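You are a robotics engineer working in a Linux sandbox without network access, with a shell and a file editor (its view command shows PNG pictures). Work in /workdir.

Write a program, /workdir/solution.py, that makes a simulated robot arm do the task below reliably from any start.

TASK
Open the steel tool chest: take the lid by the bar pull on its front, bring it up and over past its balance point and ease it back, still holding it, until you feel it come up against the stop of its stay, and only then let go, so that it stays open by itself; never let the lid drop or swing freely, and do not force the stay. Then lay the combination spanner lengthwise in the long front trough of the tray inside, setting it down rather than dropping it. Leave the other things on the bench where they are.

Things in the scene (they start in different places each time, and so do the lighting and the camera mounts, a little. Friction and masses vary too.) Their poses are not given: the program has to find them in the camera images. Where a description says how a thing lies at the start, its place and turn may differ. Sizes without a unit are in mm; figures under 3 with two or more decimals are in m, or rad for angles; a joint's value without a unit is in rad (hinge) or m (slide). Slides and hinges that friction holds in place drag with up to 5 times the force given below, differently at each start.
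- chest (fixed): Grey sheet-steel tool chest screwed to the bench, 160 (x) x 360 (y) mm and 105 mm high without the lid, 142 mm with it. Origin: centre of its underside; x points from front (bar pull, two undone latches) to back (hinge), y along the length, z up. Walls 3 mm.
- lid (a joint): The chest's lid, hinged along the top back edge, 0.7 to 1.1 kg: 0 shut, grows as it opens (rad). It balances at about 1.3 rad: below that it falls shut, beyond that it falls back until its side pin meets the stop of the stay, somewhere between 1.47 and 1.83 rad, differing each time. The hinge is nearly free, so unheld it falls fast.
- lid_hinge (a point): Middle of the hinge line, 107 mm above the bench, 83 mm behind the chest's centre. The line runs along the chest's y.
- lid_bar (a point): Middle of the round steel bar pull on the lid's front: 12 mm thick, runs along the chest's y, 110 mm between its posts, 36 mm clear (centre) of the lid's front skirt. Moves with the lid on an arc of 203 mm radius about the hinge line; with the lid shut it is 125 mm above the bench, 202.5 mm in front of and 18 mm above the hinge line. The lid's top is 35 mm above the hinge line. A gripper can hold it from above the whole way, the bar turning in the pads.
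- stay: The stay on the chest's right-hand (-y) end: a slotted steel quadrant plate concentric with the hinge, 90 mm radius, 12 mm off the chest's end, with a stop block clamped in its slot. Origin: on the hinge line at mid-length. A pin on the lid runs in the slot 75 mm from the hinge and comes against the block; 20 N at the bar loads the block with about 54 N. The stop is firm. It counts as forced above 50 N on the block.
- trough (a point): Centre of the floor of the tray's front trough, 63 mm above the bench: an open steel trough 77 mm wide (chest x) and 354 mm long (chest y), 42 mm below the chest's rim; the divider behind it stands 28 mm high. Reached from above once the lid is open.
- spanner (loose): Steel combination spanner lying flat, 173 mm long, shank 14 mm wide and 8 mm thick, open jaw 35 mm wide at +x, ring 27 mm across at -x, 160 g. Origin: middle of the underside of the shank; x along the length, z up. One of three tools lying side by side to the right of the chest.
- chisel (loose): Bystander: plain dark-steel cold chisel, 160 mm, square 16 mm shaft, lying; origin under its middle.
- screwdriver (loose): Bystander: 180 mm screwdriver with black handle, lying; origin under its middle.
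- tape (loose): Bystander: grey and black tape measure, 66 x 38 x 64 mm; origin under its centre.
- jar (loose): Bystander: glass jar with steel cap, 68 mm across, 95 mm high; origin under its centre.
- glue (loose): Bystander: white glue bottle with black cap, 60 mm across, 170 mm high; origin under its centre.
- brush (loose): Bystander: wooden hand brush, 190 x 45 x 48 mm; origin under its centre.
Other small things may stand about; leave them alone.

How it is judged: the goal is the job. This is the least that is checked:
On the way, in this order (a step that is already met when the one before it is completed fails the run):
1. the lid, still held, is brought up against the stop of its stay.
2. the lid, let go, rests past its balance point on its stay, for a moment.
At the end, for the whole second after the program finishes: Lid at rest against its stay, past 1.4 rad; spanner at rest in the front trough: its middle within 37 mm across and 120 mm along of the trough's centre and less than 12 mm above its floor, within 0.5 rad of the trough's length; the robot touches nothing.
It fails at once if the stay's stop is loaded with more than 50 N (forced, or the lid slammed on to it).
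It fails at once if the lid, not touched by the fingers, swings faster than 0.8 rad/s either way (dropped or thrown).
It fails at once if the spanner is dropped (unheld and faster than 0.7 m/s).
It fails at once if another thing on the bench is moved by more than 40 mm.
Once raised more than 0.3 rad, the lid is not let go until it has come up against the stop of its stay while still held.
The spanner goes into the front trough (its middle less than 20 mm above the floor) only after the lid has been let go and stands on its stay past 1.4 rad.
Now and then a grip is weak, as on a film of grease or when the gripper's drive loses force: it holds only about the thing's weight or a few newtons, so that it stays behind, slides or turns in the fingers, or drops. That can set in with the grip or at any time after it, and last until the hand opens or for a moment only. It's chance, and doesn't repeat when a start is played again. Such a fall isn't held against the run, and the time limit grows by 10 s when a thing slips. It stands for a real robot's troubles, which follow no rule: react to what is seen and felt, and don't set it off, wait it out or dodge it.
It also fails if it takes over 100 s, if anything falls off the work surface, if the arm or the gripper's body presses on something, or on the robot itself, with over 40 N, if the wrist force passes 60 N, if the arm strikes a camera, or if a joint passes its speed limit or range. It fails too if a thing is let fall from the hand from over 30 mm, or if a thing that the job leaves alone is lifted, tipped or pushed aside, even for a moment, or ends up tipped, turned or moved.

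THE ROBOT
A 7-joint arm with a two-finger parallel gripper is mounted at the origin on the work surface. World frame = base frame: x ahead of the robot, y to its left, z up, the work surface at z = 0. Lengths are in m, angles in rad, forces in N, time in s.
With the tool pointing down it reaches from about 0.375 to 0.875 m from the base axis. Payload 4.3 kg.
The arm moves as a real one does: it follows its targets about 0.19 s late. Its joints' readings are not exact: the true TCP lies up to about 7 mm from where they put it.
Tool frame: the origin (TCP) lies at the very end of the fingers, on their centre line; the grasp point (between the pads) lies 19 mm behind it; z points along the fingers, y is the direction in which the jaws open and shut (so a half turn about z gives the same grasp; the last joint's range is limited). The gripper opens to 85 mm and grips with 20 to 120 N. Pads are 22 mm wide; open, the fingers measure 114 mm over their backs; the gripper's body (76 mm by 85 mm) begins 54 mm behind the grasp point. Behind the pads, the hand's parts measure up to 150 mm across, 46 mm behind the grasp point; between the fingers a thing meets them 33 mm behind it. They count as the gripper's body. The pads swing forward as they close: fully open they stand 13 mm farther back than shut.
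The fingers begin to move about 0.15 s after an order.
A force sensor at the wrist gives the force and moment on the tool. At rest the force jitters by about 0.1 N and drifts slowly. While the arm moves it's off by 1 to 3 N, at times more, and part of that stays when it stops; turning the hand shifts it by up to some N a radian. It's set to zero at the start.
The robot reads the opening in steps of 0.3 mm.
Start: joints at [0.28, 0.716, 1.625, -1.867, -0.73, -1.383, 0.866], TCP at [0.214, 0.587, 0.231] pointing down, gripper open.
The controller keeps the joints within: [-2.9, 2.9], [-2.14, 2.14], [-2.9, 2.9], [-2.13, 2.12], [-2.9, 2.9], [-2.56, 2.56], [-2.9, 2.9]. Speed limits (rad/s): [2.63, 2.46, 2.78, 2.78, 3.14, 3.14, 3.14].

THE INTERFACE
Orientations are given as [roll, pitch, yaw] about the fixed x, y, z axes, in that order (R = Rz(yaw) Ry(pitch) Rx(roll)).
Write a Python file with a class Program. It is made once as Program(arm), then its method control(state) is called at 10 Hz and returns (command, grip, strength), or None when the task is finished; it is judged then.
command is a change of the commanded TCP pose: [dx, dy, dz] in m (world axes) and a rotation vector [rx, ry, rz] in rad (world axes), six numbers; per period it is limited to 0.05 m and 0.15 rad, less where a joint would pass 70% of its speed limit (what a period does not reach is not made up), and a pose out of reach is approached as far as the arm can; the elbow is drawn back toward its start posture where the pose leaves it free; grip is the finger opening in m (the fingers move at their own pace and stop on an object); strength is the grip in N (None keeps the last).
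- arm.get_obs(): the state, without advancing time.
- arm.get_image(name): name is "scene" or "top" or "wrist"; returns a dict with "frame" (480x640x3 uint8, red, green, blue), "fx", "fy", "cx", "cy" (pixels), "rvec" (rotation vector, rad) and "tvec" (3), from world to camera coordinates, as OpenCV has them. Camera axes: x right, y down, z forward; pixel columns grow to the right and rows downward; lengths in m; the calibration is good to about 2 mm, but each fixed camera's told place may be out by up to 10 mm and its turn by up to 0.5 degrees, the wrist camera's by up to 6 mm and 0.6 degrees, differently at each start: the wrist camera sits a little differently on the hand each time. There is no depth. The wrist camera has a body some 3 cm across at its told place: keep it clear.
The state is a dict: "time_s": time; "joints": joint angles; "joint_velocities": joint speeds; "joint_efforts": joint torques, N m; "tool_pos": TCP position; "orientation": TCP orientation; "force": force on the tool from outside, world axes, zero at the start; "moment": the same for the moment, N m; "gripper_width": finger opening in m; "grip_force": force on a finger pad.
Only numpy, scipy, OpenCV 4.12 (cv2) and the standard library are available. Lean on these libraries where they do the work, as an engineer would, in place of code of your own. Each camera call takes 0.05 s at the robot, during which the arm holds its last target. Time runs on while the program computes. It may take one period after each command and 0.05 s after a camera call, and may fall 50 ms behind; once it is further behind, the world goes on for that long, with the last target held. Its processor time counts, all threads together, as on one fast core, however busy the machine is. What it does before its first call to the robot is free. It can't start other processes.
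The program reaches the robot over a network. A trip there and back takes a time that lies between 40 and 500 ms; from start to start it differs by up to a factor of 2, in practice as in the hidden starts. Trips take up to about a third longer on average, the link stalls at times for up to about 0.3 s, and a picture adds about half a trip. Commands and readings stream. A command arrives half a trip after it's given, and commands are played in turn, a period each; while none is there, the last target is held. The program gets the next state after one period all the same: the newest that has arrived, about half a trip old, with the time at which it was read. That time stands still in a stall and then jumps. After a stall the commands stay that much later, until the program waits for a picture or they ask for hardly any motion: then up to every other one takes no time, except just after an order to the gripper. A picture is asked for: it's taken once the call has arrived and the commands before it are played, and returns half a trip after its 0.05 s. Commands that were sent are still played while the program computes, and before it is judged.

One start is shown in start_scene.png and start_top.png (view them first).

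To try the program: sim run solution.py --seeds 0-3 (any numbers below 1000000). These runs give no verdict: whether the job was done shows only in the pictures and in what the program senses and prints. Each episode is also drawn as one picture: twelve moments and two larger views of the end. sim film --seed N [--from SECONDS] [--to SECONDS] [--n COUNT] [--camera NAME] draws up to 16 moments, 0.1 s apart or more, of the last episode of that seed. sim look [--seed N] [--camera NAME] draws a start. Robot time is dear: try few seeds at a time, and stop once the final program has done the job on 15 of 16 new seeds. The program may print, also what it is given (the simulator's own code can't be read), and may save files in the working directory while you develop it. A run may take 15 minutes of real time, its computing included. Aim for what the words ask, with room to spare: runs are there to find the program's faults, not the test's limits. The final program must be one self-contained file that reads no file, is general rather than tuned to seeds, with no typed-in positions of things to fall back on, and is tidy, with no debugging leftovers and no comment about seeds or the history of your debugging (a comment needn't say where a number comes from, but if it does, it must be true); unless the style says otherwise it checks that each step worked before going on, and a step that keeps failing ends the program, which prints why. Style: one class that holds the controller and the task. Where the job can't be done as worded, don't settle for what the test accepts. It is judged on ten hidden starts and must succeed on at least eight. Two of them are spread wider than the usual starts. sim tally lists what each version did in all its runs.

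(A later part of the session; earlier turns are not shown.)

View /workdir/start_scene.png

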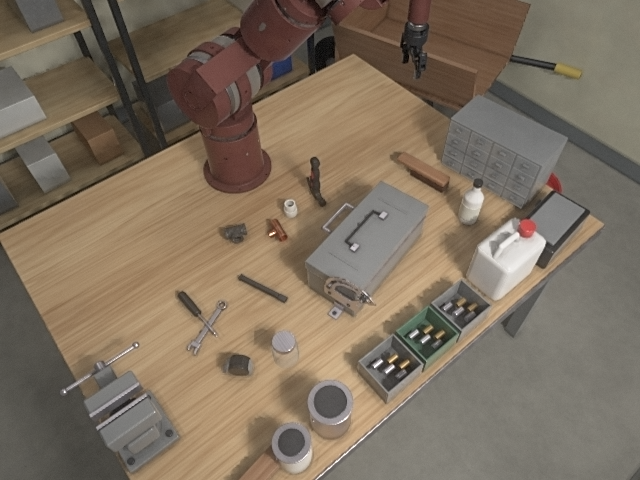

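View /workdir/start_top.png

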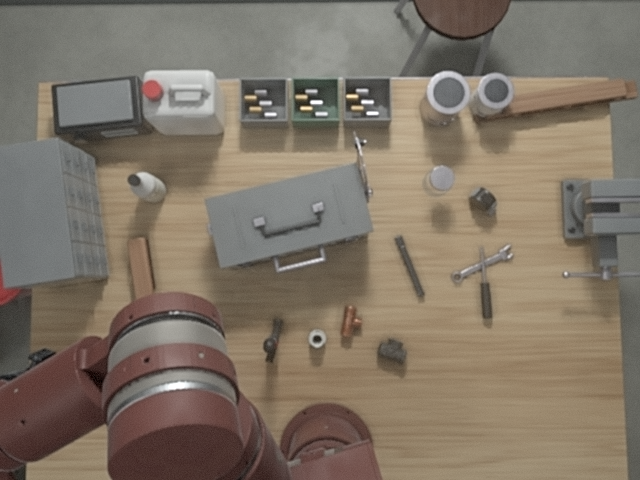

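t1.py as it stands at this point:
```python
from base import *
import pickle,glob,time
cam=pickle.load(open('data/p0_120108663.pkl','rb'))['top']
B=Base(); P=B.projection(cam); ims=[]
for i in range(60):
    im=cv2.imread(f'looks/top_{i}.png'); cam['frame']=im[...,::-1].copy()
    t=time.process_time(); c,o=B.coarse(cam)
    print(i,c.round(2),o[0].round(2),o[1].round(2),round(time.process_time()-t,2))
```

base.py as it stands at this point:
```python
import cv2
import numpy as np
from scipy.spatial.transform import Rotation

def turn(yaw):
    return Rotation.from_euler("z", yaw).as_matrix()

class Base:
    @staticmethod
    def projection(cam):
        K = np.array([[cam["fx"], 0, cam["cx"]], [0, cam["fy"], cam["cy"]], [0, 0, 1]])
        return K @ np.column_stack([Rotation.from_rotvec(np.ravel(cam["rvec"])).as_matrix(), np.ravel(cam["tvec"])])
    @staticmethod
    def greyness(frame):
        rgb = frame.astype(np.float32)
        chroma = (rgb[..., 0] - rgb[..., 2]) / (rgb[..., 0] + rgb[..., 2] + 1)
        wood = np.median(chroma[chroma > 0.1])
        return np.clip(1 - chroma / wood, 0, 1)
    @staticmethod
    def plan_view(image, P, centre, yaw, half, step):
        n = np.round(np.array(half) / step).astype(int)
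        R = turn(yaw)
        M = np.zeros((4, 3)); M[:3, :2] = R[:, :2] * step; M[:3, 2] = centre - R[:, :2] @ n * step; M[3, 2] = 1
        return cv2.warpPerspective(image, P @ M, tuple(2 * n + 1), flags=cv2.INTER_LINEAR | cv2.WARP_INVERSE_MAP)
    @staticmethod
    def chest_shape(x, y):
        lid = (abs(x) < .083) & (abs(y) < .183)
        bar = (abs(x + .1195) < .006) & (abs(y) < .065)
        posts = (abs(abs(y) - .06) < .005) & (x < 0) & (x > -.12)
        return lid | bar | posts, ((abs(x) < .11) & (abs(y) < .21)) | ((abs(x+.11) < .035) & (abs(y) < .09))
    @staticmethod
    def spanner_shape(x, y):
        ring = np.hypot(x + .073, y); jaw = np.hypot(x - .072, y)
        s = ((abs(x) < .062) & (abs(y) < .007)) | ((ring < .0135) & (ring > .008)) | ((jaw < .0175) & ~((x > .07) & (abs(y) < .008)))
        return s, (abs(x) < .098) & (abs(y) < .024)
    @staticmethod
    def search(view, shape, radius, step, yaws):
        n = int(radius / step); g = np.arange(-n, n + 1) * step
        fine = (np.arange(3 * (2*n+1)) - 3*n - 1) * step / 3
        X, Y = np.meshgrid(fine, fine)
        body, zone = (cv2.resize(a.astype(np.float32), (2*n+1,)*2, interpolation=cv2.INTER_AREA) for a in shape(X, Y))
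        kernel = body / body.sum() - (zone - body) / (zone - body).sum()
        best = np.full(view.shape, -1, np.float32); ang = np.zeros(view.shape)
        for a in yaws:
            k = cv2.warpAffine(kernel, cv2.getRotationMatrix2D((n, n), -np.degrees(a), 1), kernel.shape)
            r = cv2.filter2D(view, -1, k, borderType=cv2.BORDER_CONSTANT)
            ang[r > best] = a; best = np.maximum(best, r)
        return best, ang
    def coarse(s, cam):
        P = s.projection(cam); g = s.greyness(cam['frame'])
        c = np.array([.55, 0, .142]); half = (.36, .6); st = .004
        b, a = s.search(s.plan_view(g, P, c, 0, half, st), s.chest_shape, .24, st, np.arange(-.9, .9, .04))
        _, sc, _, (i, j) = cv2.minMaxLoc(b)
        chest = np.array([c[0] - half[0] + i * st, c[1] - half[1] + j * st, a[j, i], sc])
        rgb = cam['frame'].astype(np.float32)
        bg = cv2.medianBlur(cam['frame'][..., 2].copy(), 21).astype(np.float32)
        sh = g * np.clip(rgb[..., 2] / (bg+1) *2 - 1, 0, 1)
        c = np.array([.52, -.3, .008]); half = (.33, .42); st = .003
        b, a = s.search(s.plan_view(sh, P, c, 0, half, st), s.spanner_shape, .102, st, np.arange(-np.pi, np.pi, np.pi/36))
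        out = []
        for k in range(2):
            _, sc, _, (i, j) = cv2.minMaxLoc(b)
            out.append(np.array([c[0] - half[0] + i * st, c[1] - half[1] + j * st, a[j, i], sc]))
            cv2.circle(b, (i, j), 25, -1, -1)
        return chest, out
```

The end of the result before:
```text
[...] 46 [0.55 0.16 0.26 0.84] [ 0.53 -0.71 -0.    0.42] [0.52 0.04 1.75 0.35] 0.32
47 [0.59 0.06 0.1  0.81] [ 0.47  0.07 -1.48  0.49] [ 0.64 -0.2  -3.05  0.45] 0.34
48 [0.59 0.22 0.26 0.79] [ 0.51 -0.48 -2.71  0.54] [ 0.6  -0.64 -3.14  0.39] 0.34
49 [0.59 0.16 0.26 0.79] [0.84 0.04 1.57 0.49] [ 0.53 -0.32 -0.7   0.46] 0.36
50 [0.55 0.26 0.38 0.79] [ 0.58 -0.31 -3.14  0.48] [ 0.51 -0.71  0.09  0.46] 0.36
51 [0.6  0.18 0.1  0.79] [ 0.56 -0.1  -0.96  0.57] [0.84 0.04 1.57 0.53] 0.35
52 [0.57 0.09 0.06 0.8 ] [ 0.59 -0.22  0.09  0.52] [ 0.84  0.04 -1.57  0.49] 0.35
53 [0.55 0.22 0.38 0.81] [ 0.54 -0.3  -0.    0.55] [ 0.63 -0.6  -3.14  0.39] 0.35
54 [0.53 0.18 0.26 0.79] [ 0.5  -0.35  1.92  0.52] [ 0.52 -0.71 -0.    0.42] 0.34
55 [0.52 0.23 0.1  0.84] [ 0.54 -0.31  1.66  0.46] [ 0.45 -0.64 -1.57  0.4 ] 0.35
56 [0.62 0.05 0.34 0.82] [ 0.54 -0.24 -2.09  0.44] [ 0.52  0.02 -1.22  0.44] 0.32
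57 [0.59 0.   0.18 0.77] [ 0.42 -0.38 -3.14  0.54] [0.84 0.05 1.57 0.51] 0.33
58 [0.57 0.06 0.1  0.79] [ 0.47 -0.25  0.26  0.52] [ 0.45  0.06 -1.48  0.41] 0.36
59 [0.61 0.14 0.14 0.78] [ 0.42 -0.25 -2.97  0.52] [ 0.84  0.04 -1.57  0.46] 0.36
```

```bash
cd /workdir; python3 - <<'E'
s=open('base.py').read()
a=s.index("        rgb = cam['frame'].astype"); b=s.index("        out = []")
s=s[:a]+'''        blue = cam['frame'][..., 2].copy()
        bright = np.clip(blue / (cv2.medianBlur(blue, 21) + 1.) * 3 - 1.8, 0, 1).astype(np.float32)
        wide = cv2.dilate(cv2.morphologyEx(cv2.blur(g,(5,5)), cv2.MORPH_OPEN, np.ones((11,11),np.uint8)), np.ones((7,7),np.uint8))
        sh = g * bright * (wide < .45)
        c = np.array([.52, -.3, .008]); half = (.33, .42); st = .003
        b, a = s.search(s.plan_view(sh, P, c, 0, half, st), s.spanner_shape, .102, st, np.arange(-np.pi, np.pi, np.pi/36))
        J,I=np.indices(b.shape); loc=(np.stack([c[0]-half[0]+I*st,c[1]-half[1]+J*st],-1)-chest[:2])@turn(chest[2])[:2,:2]
        b[loc[...,1]>-.1]=-1
'''+s[b:]
open('base.py','w').write(s)
E
python3 t1.py | cut -d']' -f2-3 | cat -n
```

```text
     1	 [ 0.53 -0.36  0.87  0.51] [ 0.59 -0.31 -2.53  0.21
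     2	 [ 0.57 -0.38 -1.75  0.48] [ 0.54 -0.25 -0.09  0.31
     3	 [ 0.59 -0.28  2.27  0.46] [ 0.54 -0.23 -0.61  0.19
     4	 [ 0.6  -0.39  0.96  0.45] [ 0.76 -0.16  0.26  0.22
     5	 [ 0.55 -0.26 -1.83  0.55] [ 0.56 -0.18 -1.57  0.22
     6	 [ 0.48 -0.15 -1.22  0.44] [ 0.45 -0.67  1.57  0.28
     7	 [ 0.47 -0.3  -2.97  0.43] [ 0.49 -0.19 -0.44  0.24
     8	 [ 0.48 -0.26  0.96  0.54] [ 0.51 -0.19 -1.92  0.22
     9	 [ 0.56 -0.28 -2.27  0.53] [ 0.66 -0.41  0.26  0.22
    10	 [ 0.56 -0.37 -1.48  0.5 ] [ 0.44 -0.67  1.57  0.25
    11	 [ 0.59 -0.23 -1.92  0.48] [ 0.55 -0.3   0.96  0.22
    12	 [ 0.36 -0.31 -1.13  0.46] [ 0.43 -0.69  1.57  0.21
    13	 [ 0.42 -0.38  1.83  0.52] [ 0.53 -0.24 -3.05  0.31
    14	 [ 0.53 -0.32  1.83  0.52] [ 0.44 -0.68  1.57  0.25
    15	 [ 0.45 -0.27 -2.27  0.56] [ 0.44 -0.66  1.57  0.28
    16	 [ 0.5  -0.14 -2.09  0.5 ] [ 0.44 -0.63 -1.57  0.27
    17	 [ 0.36 -0.28  0.96  0.55] [ 0.43 -0.64 -1.57  0.31
    18	 [ 0.4  -0.23  2.97  0.45] [ 0.33 -0.22 -0.    0.2 
    19	 [ 0.41 -0.3  -1.22  0.56] [ 0.44 -0.68  1.57  0.3 
    20	 [ 0.42 -0.31  0.26  0.48] [ 0.43 -0.66  1.57  0.2 
    21	 [ 0.53 -0.37  1.83  0.54] [ 0.5  -0.3  -1.05  0.22
    22	 [ 0.36 -0.36  2.53  0.54] [ 0.3  -0.33 -0.35  0.23
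    23	 [ 0.39 -0.23  1.48  0.54] [ 0.54 -0.2  -3.14  0.25
    24	 [ 0.49 -0.33  1.48  0.55] [ 0.48 -0.26 -1.4   0.22
    25	 [ 0.42 -0.47 -1.83  0.41] [ 0.75 -0.13  0.35  0.19
    26	 [ 0.39 -0.38  1.4   0.44] [ 0.47 -0.61 -1.57  0.26
    27	 [ 0.43 -0.5  -3.14  0.39] [ 0.43 -0.68  1.57  0.2 
    28	 [ 0.46 -0.2  -0.87  0.61] [ 0.51 -0.25  2.53  0.25
    29	 [ 0.39 -0.2   1.22  0.55] [ 0.4  -0.13 -1.66  0.22
    30	 [ 0.56 -0.4   2.53  0.54] [ 0.49 -0.37 -0.35  0.24
    31	 [ 0.56 -0.21  1.13  0.55] [ 0.44 -0.68  1.57  0.29
    32	 [ 0.41 -0.41 -0.79  0.47] [ 0.47 -0.46  2.62  0.2 
    33	 [ 0.57 -0.32 -2.27  0.47] [ 0.55 -0.19  2.79  0.2 
    34	 [ 0.54 -0.27 -1.83  0.5 ] [ 0.42 -0.41  2.79  0.28
    35	 [ 0.4  -0.36  2.97  0.43] [ 0.32 -0.36  0.09  0.19
    36	 [ 0.46 -0.24 -1.48  0.53] [ 0.44 -0.69  1.57  0.23
    37	 [ 0.41 -0.46 -2.09  0.46] [ 0.43 -0.65  1.57  0.21
    38	 [ 0.59 -0.31  3.05  0.4 ] [ 0.51 -0.31 -0.    0.19
    39	 [ 0.5  -0.37 -0.    0.42] [ 0.44 -0.69  1.57  0.25
    40	 [ 0.55 -0.28 -2.44  0.56] [ 0.62 -0.23 -2.62  0.22
    41	 [ 0.46 -0.41 -1.05  0.44] [ 0.37 -0.5  -0.79  0.26
    42	 [ 0.46 -0.13  1.83  0.48] [ 0.43 -0.06 -1.05  0.21
    43	 [ 0.48 -0.22  1.31  0.47] [ 0.67 -0.12 -2.62  0.29
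    44	 [ 0.4  -0.4  -2.79  0.38] [ 0.72 -0.38 -2.27  0.2 
    45	 [ 0.62 -0.3   1.57  0.54] [ 0.61 -0.22 -1.31  0.23
    46	 [ 0.44 -0.31 -0.7   0.58] [ 0.38 -0.47 -0.35  0.37
    47	 [ 0.46 -0.4  -2.18  0.29] [ 0.32 -0.04  1.57  0.14
    48	 [ 0.64 -0.2  -3.05  0.46] [ 0.57 -0.21 -0.09  0.2 
    49	 [ 0.51 -0.48 -2.71  0.54] [ 0.51 -0.27 -0.26  0.28
    50	 [ 0.53 -0.32 -0.7   0.46] [ 0.59 -0.37 -0.87  0.21
    51	 [ 0.58 -0.31 -3.14  0.48] [ 0.5  -0.31 -0.17  0.19
    52	 [ 0.56 -0.1  -0.96  0.57] [ 0.61 -0.15  2.44  0.23
    53	 [ 0.59 -0.22  0.09  0.52] [ 0.65 -0.41  0.26  0.23
    54	 [ 0.54 -0.3  -0.    0.55] [ 0.54 -0.21 -2.79  0.25
    55	 [ 0.5  -0.35  1.92  0.52] [ 0.46 -0.28 -0.96  0.22
    56	 [ 0.54 -0.31  1.66  0.47] [ 0.47 -0.26 -0.    0.28
    57	 [ 0.54 -0.24 -2.09  0.45] [ 0.51 -0.32  1.4   0.22
    58	 [ 0.42 -0.38 -3.14  0.54] [ 0.44 -0.64 -1.66  0.23
    59	 [ 0.47 -0.25  0.26  0.52] [ 0.41 -0.64 -1.57  0.29
    60	 [ 0.42 -0.25 -2.97  0.52] [ 0.48 -0.42  2.88  0.21
```

```bash
cd /workdir; cat > p1.txt <<'E'
import pickle
class Program(Base):
    def __init__(s, arm): s.arm=arm; s.g=s.task(); s.log=[]; s.pics=[]; s.grip=.085
    def control(s, st):
        s.st=st; s.log.append(st)
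        c=next(s.g,None)
        if c is None:
            k=int(s.pics[0][1]['frame'].sum()); print(k)
            pickle.dump((s.log,s.pics),open(f'data/p1_{k}.pkl','wb')); return None
        return c,s.grip,20
    def pic(s,n): s.pics.append((n,s.arm.get_image(n),s.arm.get_obs())); return s.pics[-1][1]
    def move(s,p,yaw,T):
        d=np.r_[np.array(p)-s.p,0,0,yaw-s.yaw]; n=int(T*10); u=(1-np.cos(np.linspace(0,np.pi,n+1)))/2
        for k in np.diff(u): yield d*k
        s.p=np.array(p); s.yaw=yaw
        for k in range(8): yield np.zeros(6)
        print(s.st['time_s'],(s.st['tool_pos']-s.p).round(4),s.st['orientation'].round(3),round(yaw,3),s.st['joints'].round(2),s.st['force'].round(1))
    def task(s):
        s.p=s.st['tool_pos'].copy(); s.yaw=s.st['orientation'][2]
        c,o=s.coarse(s.pic('top')); s.pic('wrist'); s.pic('scene'); sp=o[0]; print(c,sp)
        R=turn(c[2]); C=np.r_[c[:2],0]
        yield from s.move([.3,.45,.32],s.yaw,1.5)
        yield from s.move(C+R@[-.12,0,.28],c[2]+np.pi/2,2.5); s.pic('wrist')
        yield from s.move(C+R@[-.13,0,.18],c[2]+np.pi/2,1); s.pic('wrist')
        s.grip=.035
        yield from s.move(C+R@[-.12,0,.28],c[2]+np.pi/2,1); s.pic('wrist'); s.grip=.085
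        yield from s.move([sp[0],sp[1],.28],0,3); s.pic('wrist')
        yield from s.move([sp[0]-.04,sp[1],.16],0,1); s.pic('wrist'); s.pic('scene')
        s.grip=0
        yield from s.move([sp[0]-.04,sp[1]-.1,.16],0,1); s.pic('wrist'); s.pic('scene')
E
cat base.py p1.txt > probe1.py; sim run probe1.py --seeds 4;  sim run probe1.py --seeds 56
cat > show.py <<'E'
import pickle,sys,cv2,numpy as np
log,pics=pickle.load(open(sys.argv[1],'rb'))[:2]
im=[p[1]['frame'][...,::-1] for p in pics]
while len(im)%3: im.append(im[0]*0)
cv2.imwrite('m.png',np.vstack([np.hstack(im[i:i+3]) for i in range(0,len(im),3)]))
E
ls data
```

```text
seed 4: ran (20.16 s, 0.33 s of it while the program computed)
  peaks (forces smoothed over 0.04 s; joint_speed as a share of its limit): {'wrist_N': 0.9, 'joint_speed': 0.68}
  printed:
    [0.506     0.168     0.06      0.8281129] [ 0.553      -0.237      -1.74532925  0.52911019]
    3.1 [-0.0003  0.0005  0.0005] [ 3.141 -0.     1.222] 1.221 [-0.26  0.52  1.99 -1.97 -0.47 -1.42  0.63] [-0.   0.1 -0. ]
    6.4083 [0.0093 0.0129 0.0123] [-3.128  0.004  1.625] 1.631 [-1.82  0.05  2.9  -2.13 -0.   -1.08 -0.54] [ 0.9 -0.7  0. ]
    8.4083 [0.0413 0.0269 0.0302] [-3.091  0.011  1.624] 1.631 [-1.92 -0.2   2.9  -2.13  0.11 -0.86 -0.72] [ 0.7 -0.5  0.1]
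    10.375 [0.0414 0.027  0.0299] [-3.09   0.011  1.623] 1.631 [-1.88 -0.07  2.85 -1.97  0.06 -1.15 -0.68] [ 0.8 -0.7  0. ]
    14.35 [0.0406 0.0273 0.0298] [-3.089  0.014 -0.007] 0 [-2.66 -0.54  2.45 -1.51  0.4  -1.25 -0.27] [0.  2.9 0.1]
    16.3333 [0.0414 0.0277 0.0292] [-3.088  0.012 -0.008] 0 [-2.71 -0.58  2.58 -1.76  0.44 -0.94 -0.32] [-0.   2.8  0. ]
    18.4667 [0.0412 0.0267 0.03  ] [-3.09   0.011 -0.007] 0 [-2.88 -0.69  2.51 -1.61  0.51 -1.03 -0.54] [0.1 2.8 0.1]
    113340368
seed 4 drawn, picture: /workdir/pics/film_3_4.png
1 run
seed 56: ran (20.78 s, 0.3 s of it while the program computed)
  peaks (forces smoothed over 0.04 s; joint_speed as a share of its limit): {'wrist_N': 0.82, 'joint_speed': 0.66}
  printed:
    [0.618     0.04      0.3       0.8045131] [ 0.523      -0.252      -2.0943951   0.45024753]
    3.2 [-0.0004  0.0006  0.0004] [ 3.141 -0.     1.222] 1.221 [-0.26  0.52  1.99 -1.97 -0.47 -1.42  0.63] [-0.1  0.1 -0.1]
    6.4917 [-0.0056  0.0079  0.003 ] [-3.139 -0.     1.862] 1.871 [-1.85 -0.14  2.29 -2.03  0.12 -1.02 -1.48] [ 0.2  1.3 -0.3]
    8.6083 [-0.0049  0.0086  0.0034] [-3.141e+00 -1.000e-03  1.862e+00] 1.871 [-1.97 -0.45  2.3  -2.12  0.48 -0.77 -1.84] [ 0.6  1.4 -0. ]
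    10.6417 [-0.0049  0.0077  0.003 ] [-3.140e+00  1.000e-03  1.861e+00] 1.871 [-1.74 -0.3   2.01 -2.01  0.32 -1.03 -1.74] [ 0.6  1.4 -0.2]
    14.6667 [-0.003   0.0081  0.0042] [-3.14e+00 -2.00e-03 -9.00e-03] 0 [-2.53 -0.45  2.28 -1.77  0.39 -1.09 -0.38] [-2.6 -0.8 -0.2]
    16.75 [-0.0045  0.0082  0.0034] [-3.14   0.    -0.009] 0 [-2.67 -0.51  2.51 -2.    0.43 -0.76 -0.4 ] [-2.7 -0.6 -0.1]
    18.9917 [-0.0052  0.0075  0.0032] [-3.14  0.   -0.01] 0 [-2.88 -0.63  2.48 -1.83  0.51 -0.85 -0.64] [-2.7 -0.7 -0.1]
    114655707
seed 56 drawn, picture: /workdir/pics/film_4_56.png
1 run
p0_113516992.pkl
p0_120108663.pkl
p1_113340368.pkl
p1_114655707.pkl
```

```bash
cd /workdir; python3 show.py data/p1_113340368.pkl; cp m.png m1.png; python3 show.py data/p1_114655707.pkl
```

View /workdir/m1.png

View /workdir/m.png

View /workdir/pics/film_3_4.png

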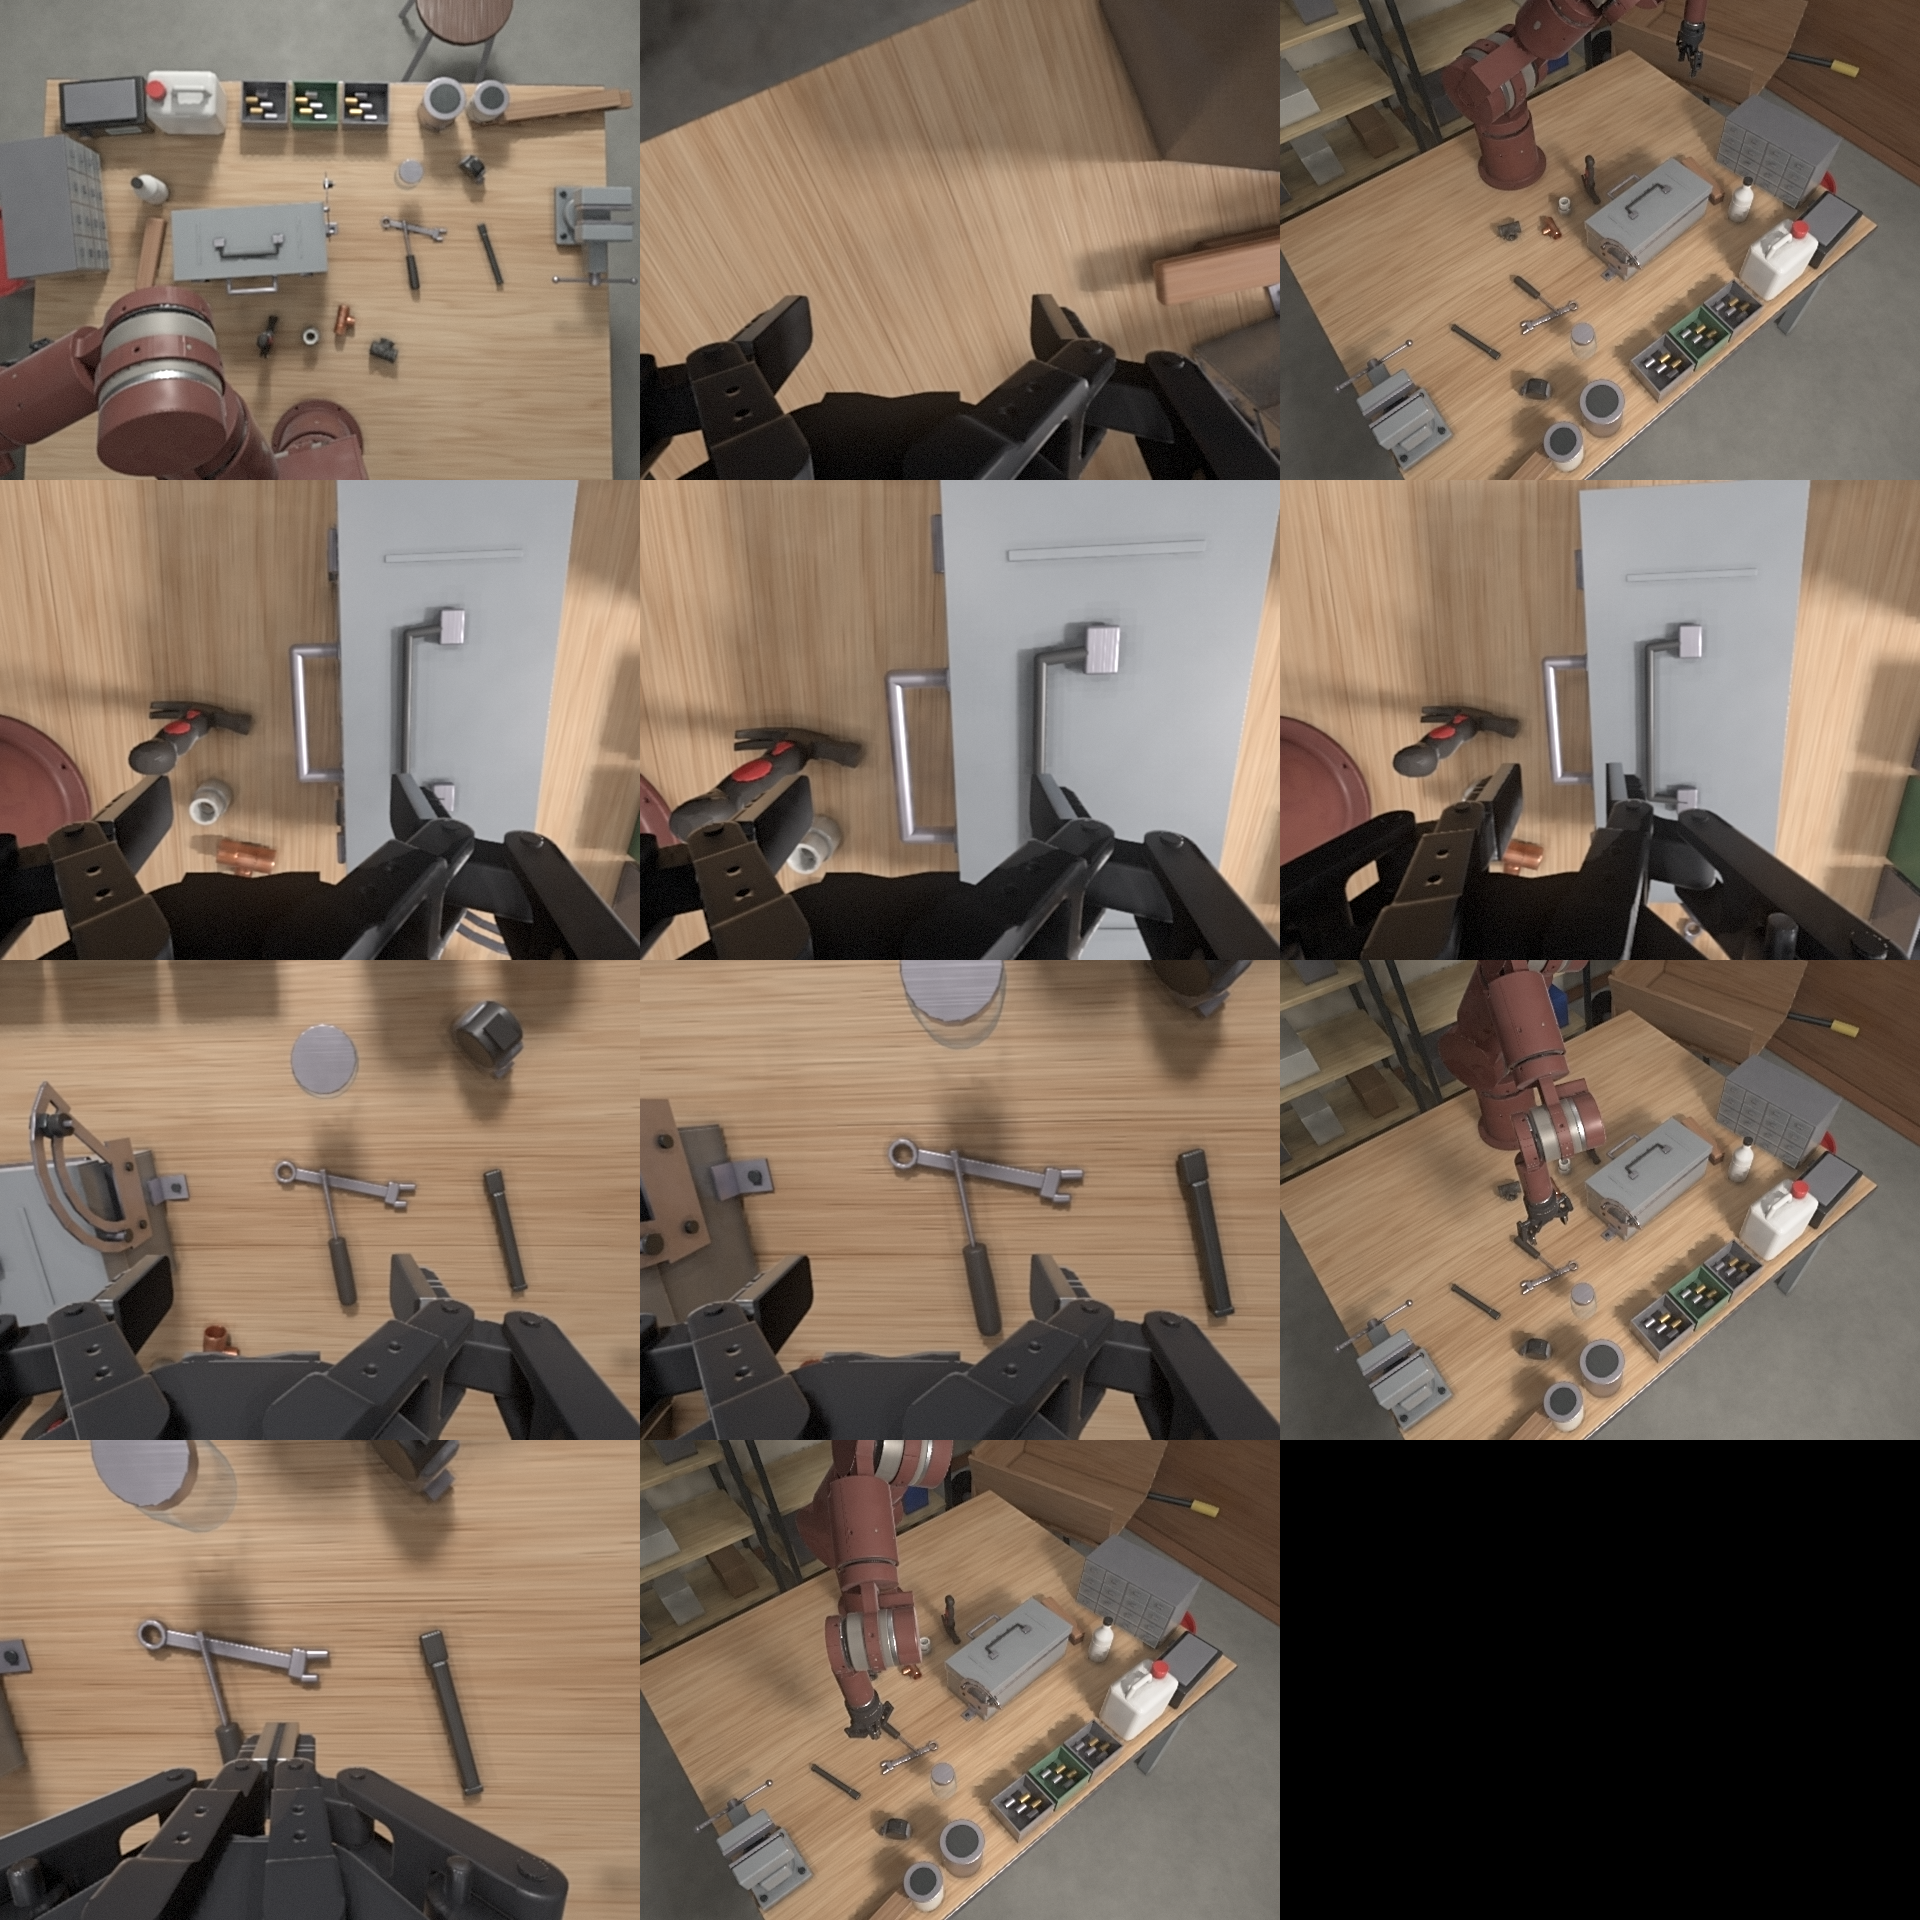

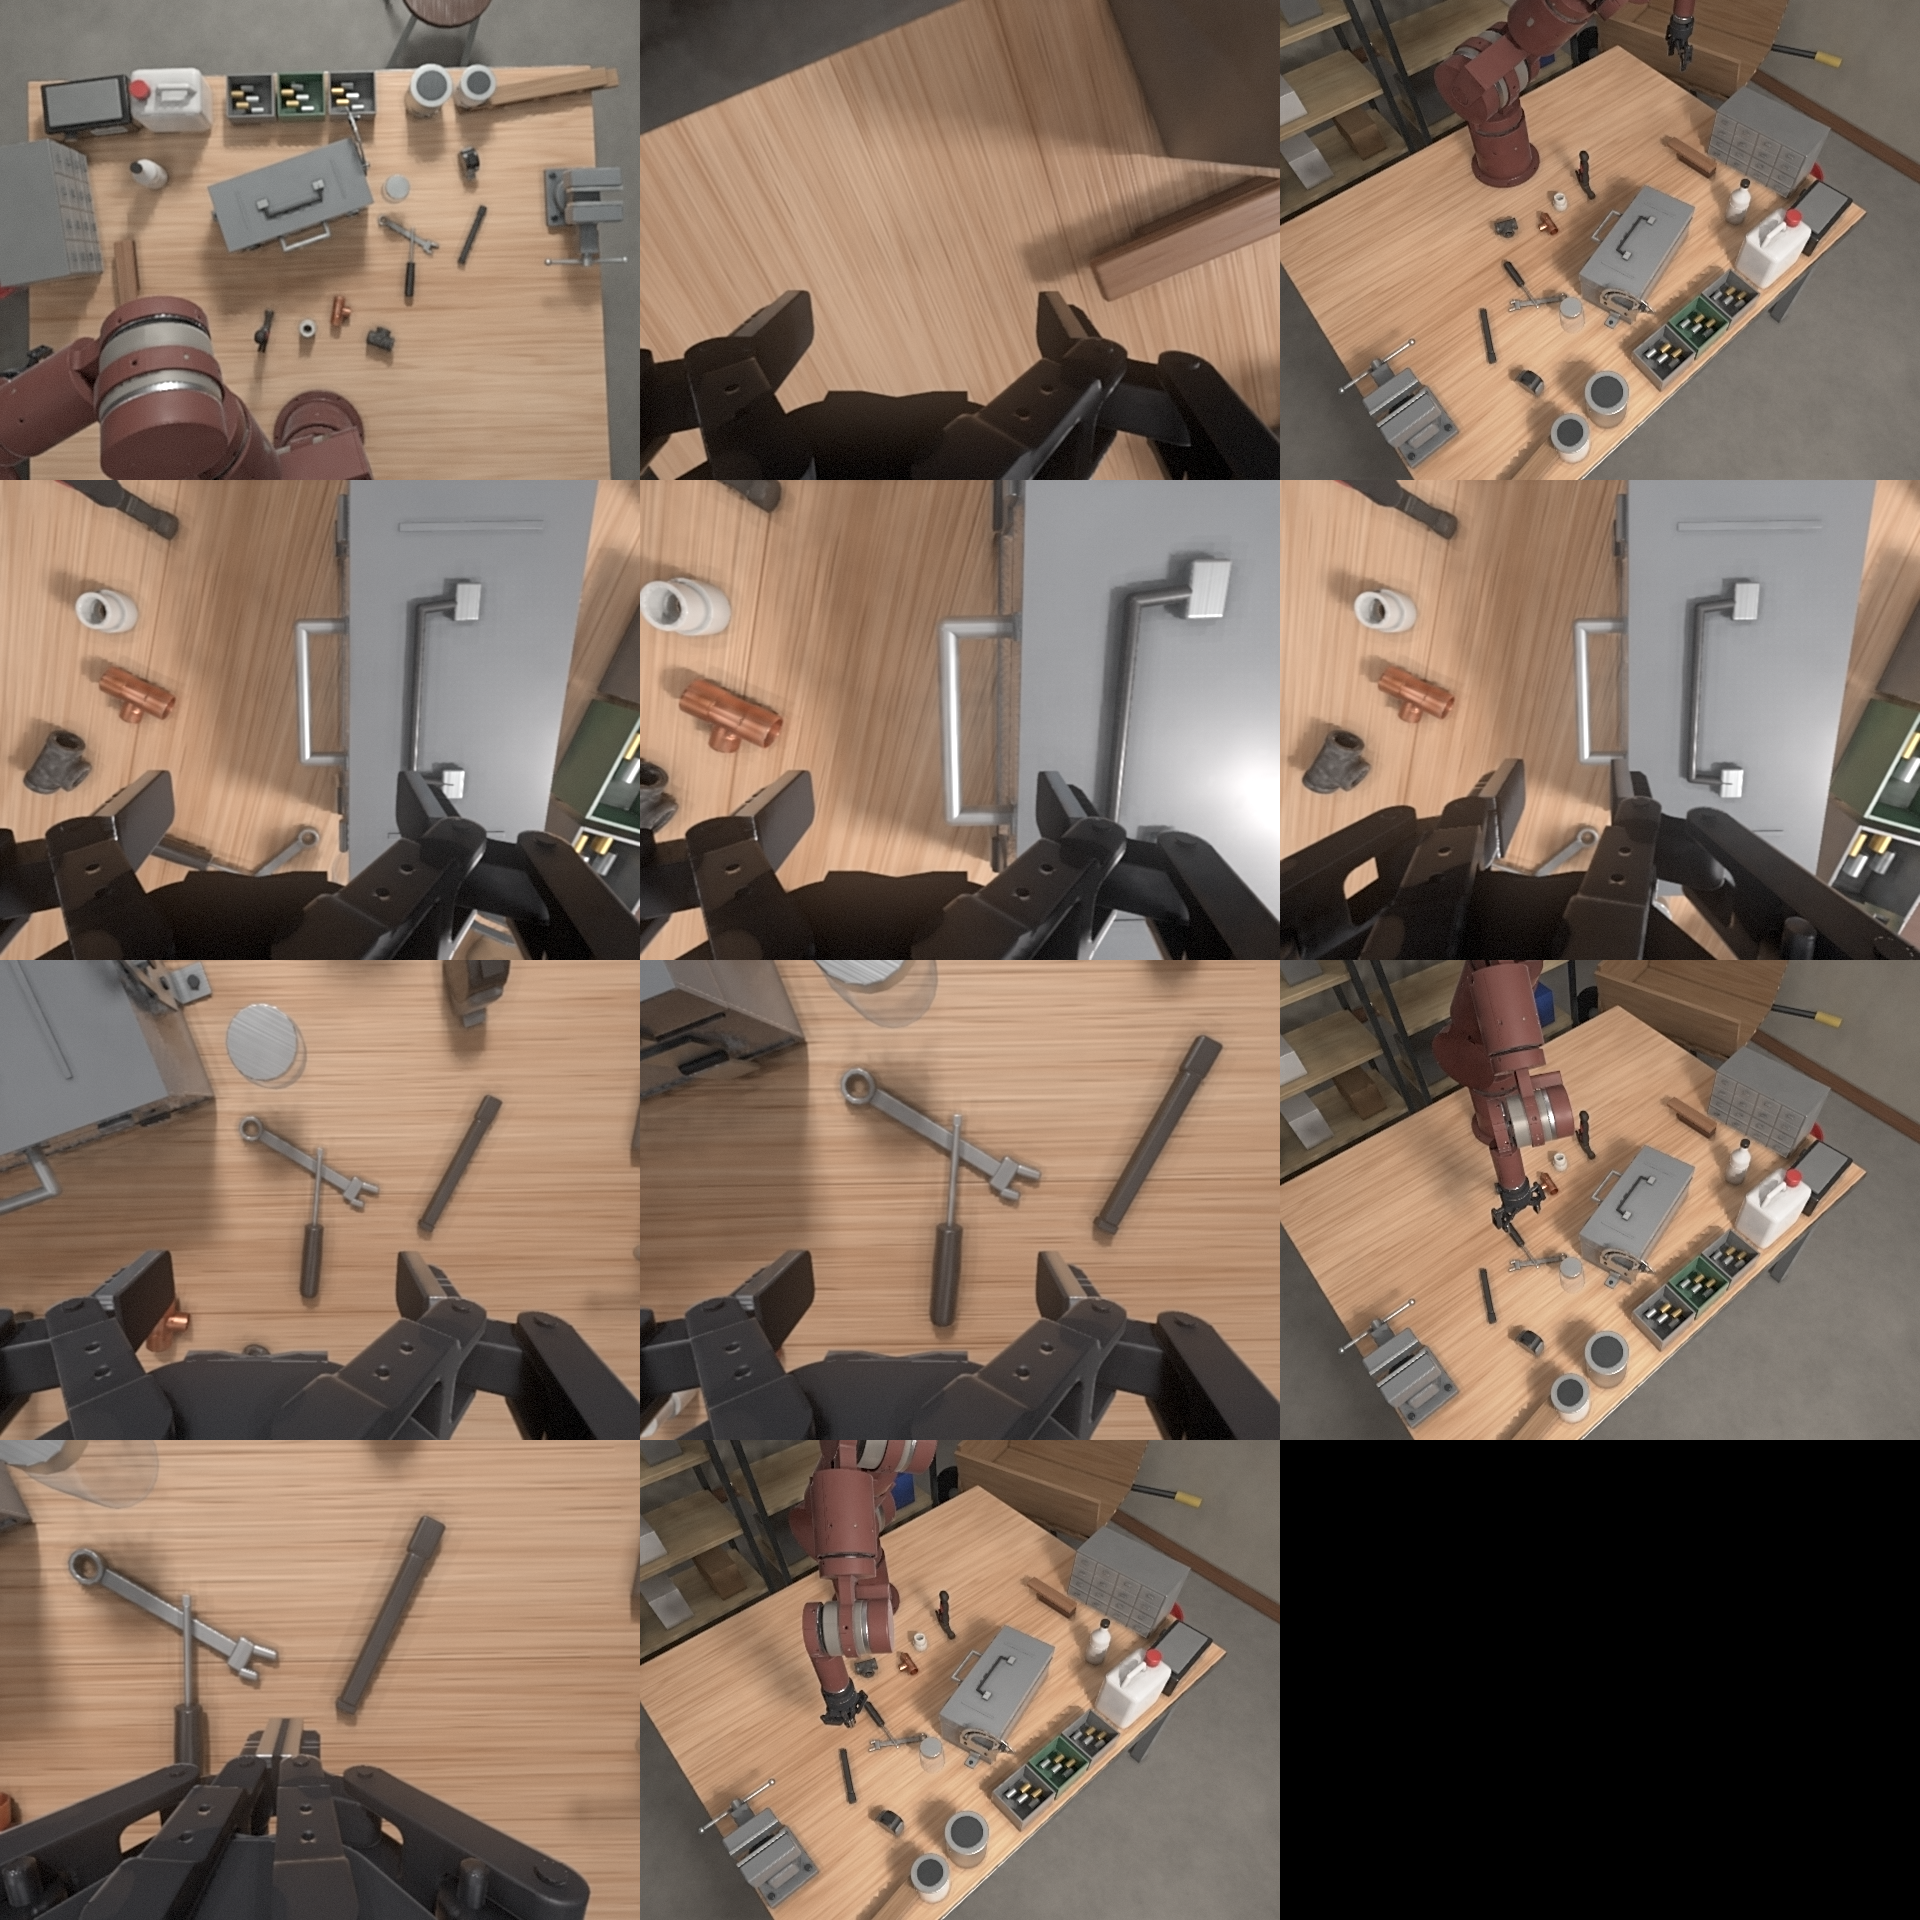

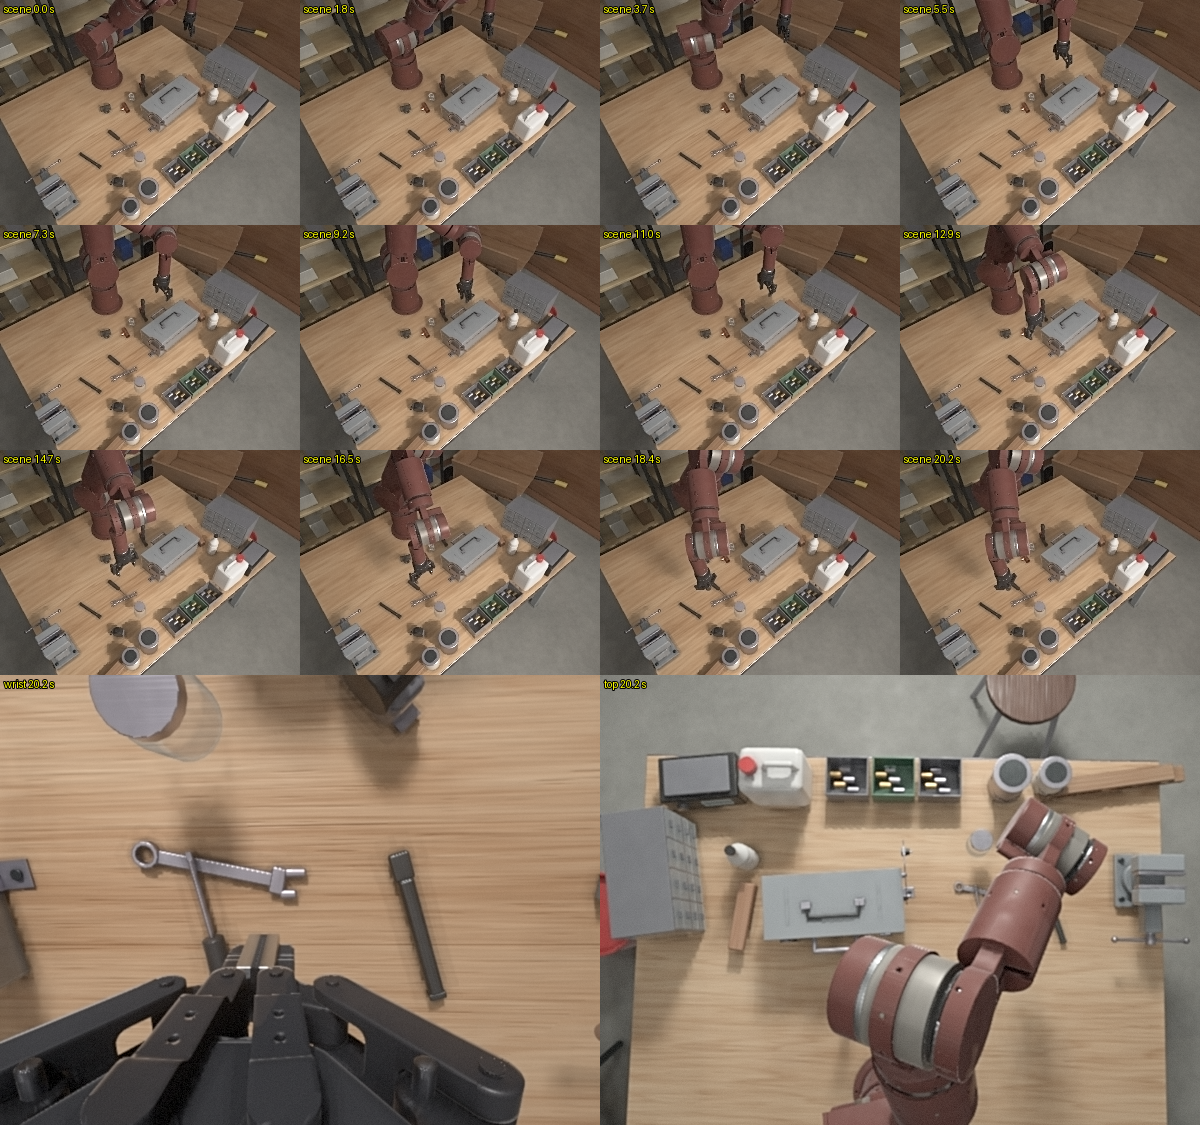

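```bash
cd /workdir; cat > kin.py <<'E'
import pickle,glob,numpy as np
from scipy.spatial.transform import Rotation as Ro
from scipy.optimize import least_squares
np.set_printoptions(suppress=True,precision=4,linewidth=150)
L=[s for f in glob.glob('data/p1*') for s in pickle.load(open(f,'rb'))[0]]
Q=np.array([s['joints'] for s in L]);P=np.array([s['tool_pos'] for s in L]);R=Ro.from_euler('xyz',[s['orientation'] for s in L])
def rot(x):
    r=Ro.identity(len(Q))
    for i in range(7):
        a=x[3*i:3*i+3]; r=r*Ro.from_rotvec(Q[:,i:i+1]*a/np.linalg.norm(a))
    return r*Ro.from_rotvec(x[21:])
best=None;rng=np.random.default_rng(0)
for k in range(25):
    r=least_squares(lambda x:(rot(x).as_matrix()-R.as_matrix()).ravel(),rng.normal(size=24),max_nfev=60)
    if best is None or r.cost<best.cost:best=r
    if r.cost<1e-4:break
A=best.x[:21].reshape(7,3);A=A/np.linalg.norm(A,axis=1)[:,None];print(best.cost,A,Ro.from_rotvec(best.x[21:]).as_matrix())
A=A.round(2)
r=Ro.identity(len(Q));M=[r.as_matrix()]
for i in range(7): r=r*Ro.from_rotvec(Q[:,i:i+1]*A[i]);M.append(r.as_matrix())
M=np.concatenate(M,2).reshape(-1,24);d=np.linalg.lstsq(M,P.ravel(),rcond=1e-6)[0];print(d.reshape(8,3),np.abs(M@d-P.ravel()).max())
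print(np.c_[Q,P][:170:4])
E
python3 kin.py
```

```text
2.072256142116007e-23 [[ 0. -0.  1.]
 [ 0.  1.  0.]
 [-0.  0.  1.]
 [-0. -1. -0.]
 [ 0. -0.  1.]
 [-0. -1.  0.]
 [-0. -0.  1.]] [[-1.     -0.0001 -0.    ]
 [ 0.0001 -1.      0.    ]
 [-0.      0.      1.    ]]
[[-0.      0.      0.1823]
 [-0.      0.0553  0.1823]
 [ 0.      0.0552  0.2461]
 [ 0.     -0.045   0.2461]
 [-0.     -0.045   0.1956]
 [ 0.     -0.0346  0.1956]
 [ 0.     -0.0346  0.1864]
 [ 0.      0.      0.1864]] 9.992007221626409e-16
[[ 0.2796  0.7162  1.6243 -1.8671 -0.7299 -1.3833  0.8659  0.2142  0.5869  0.2309]
 [ 0.2723  0.7105  1.6297 -1.8677 -0.7263 -1.3833  0.8621  0.2159  0.5861  0.234 ]
 [ 0.1581  0.6543  1.6995 -1.9087 -0.6628 -1.382   0.8156  0.2361  0.5527  0.2539]
 [-0.06    0.5659  1.8424 -1.9524 -0.556  -1.3835  0.7211  0.2703  0.5003  0.2902]
 [-0.2361  0.5194  1.9665 -1.966  -0.486  -1.4086  0.6487  0.2964  0.4588  0.3164]
 [-0.2622  0.5166  1.9872 -1.9664 -0.4747 -1.4193  0.6349  0.2994  0.451   0.3201]
 [-0.2646  0.5166  1.9891 -1.9664 -0.4743 -1.4204  0.6345  0.2999  0.4504  0.3204]
 [-0.278   0.5165  1.9999 -1.9729 -0.4725 -1.4205  0.6258  0.3015  0.4463  0.3202]
 [-0.4225  0.5375  2.1131 -2.0368 -0.4607 -1.4207  0.5431  0.3211  0.4042  0.3165]
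 [-0.7247  0.499   2.2512 -2.1217 -0.3705 -1.3506  0.2351  0.3549  0.3213  0.3098]
 [-1.3666  0.126   2.4868 -2.1265 -0.0941 -1.1317 -0.402   0.4057  0.212   0.3021]
 [-1.647   0.0613  2.4726 -2.1261 -0.0398 -1.0785 -0.8752  0.4478  0.1079  0.2895]
 [-1.7557 -0.06    2.3072 -2.0804  0.0567 -1.0386 -1.2983  0.4782  0.0376  0.2825]
 [-1.8531 -0.1366  2.2963 -2.0427  0.1203 -1.0239 -1.4734  0.4926  0.011   0.2808]
 [-1.8538 -0.1399  2.2918 -2.0345  0.1238 -1.0202 -1.4842  0.4977  0.0124  0.283 ]
 [-1.8617 -0.1526  2.2925 -2.0339  0.1368 -1.0026 -1.4973  0.502   0.014   0.2805]
 [-1.8993 -0.1993  2.3211 -2.0602  0.1799 -0.9478 -1.5355  0.4987  0.0135  0.2602]
 [-1.9849 -0.3331  2.3799 -2.1179  0.3355 -0.7991 -1.6868  0.492   0.0152  0.2049]
 [-1.9736 -0.4465  2.3027 -2.1235  0.4762 -0.7707 -1.835   0.4892  0.0087  0.1834]
 [-1.9696 -0.446   2.2968 -2.125   0.4842 -0.7697 -1.8441  0.489   0.0101  0.1837]
 [-1.9173 -0.4133  2.2277 -2.1064  0.4409 -0.8304 -1.816   0.489   0.0083  0.206 ]
 [-1.7887 -0.3256  2.069  -2.0385  0.3489 -0.9713 -1.7597  0.4964  0.0121  0.2627]
 [-1.7443 -0.3027  2.0166 -2.009   0.3192 -1.0242 -1.7422  0.4981  0.0128  0.2818]
 [-1.7428 -0.3013  2.0132 -2.0071  0.3177 -1.0269 -1.7414  0.4985  0.0123  0.283 ]
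 [-1.7422 -0.3009  2.0115 -2.0063  0.3175 -1.0275 -1.7358  0.4988  0.0121  0.2835]
 [-1.7847 -0.3286  1.9971 -1.9977  0.3477 -1.033  -1.6819  0.4999 -0.0054  0.2833]
 [-1.8801 -0.3864  1.975  -1.9744  0.4103 -1.0486 -1.5631  0.5026 -0.041   0.2832]
 [-2.0149 -0.4574  1.9631 -1.9358  0.481  -1.0739 -1.3849  0.5062 -0.0885  0.2832]
 [-2.157  -0.5109  1.9698 -1.8892  0.5276 -1.0985 -1.1613  0.5097 -0.1395  0.2843]
 [-2.3008 -0.5401  2.0155 -1.8368  0.5411 -1.1151 -0.8957  0.5132 -0.1879  0.284 ]
 [-2.4163 -0.5422  2.0847 -1.7933  0.5241 -1.1191 -0.6532  0.5162 -0.2236  0.2829]
 [-2.4886 -0.5214  2.1598 -1.771   0.4799 -1.119  -0.4881  0.5152 -0.2424  0.2823]
 [-2.5176 -0.4699  2.2445 -1.7705  0.412  -1.0978 -0.4041  0.5205 -0.2434  0.2846]
 [-2.5504 -0.4308  2.3238 -1.7795  0.3537 -1.0847 -0.3395  0.5183 -0.2442  0.2833]
 [-2.5795 -0.4305  2.3826 -1.8418  0.3477 -1.0041 -0.3325  0.5092 -0.2449  0.2555]
 [-2.639  -0.4802  2.4752 -1.9586  0.3956 -0.8359 -0.372   0.4864 -0.2447  0.1912]
 [-2.6657 -0.5124  2.5118 -1.9959  0.4299 -0.7666 -0.3993  0.4788 -0.2447  0.1648]
 [-2.6661 -0.5139  2.5138 -1.9979  0.4326 -0.7636 -0.4012  0.4785 -0.2438  0.1634]
 [-2.6801 -0.5177  2.5176 -1.9972  0.433  -0.7635 -0.4115  0.4752 -0.249   0.1618]
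 [-2.8052 -0.5566  2.5425 -1.9187  0.433  -0.796  -0.4902  0.4782 -0.2968  0.1626]
 [-2.8813 -0.6267  2.4964 -1.8389  0.4915 -0.8437 -0.6174  0.4774 -0.341   0.1615]
 [-2.8819 -0.6338  2.4825 -1.8313  0.5051 -0.8525 -0.6386  0.4777 -0.3437  0.1627]
 [ 0.2796  0.7154  1.6243 -1.8671 -0.7299 -1.3833  0.8659  0.2143  0.587   0.2312]]
```

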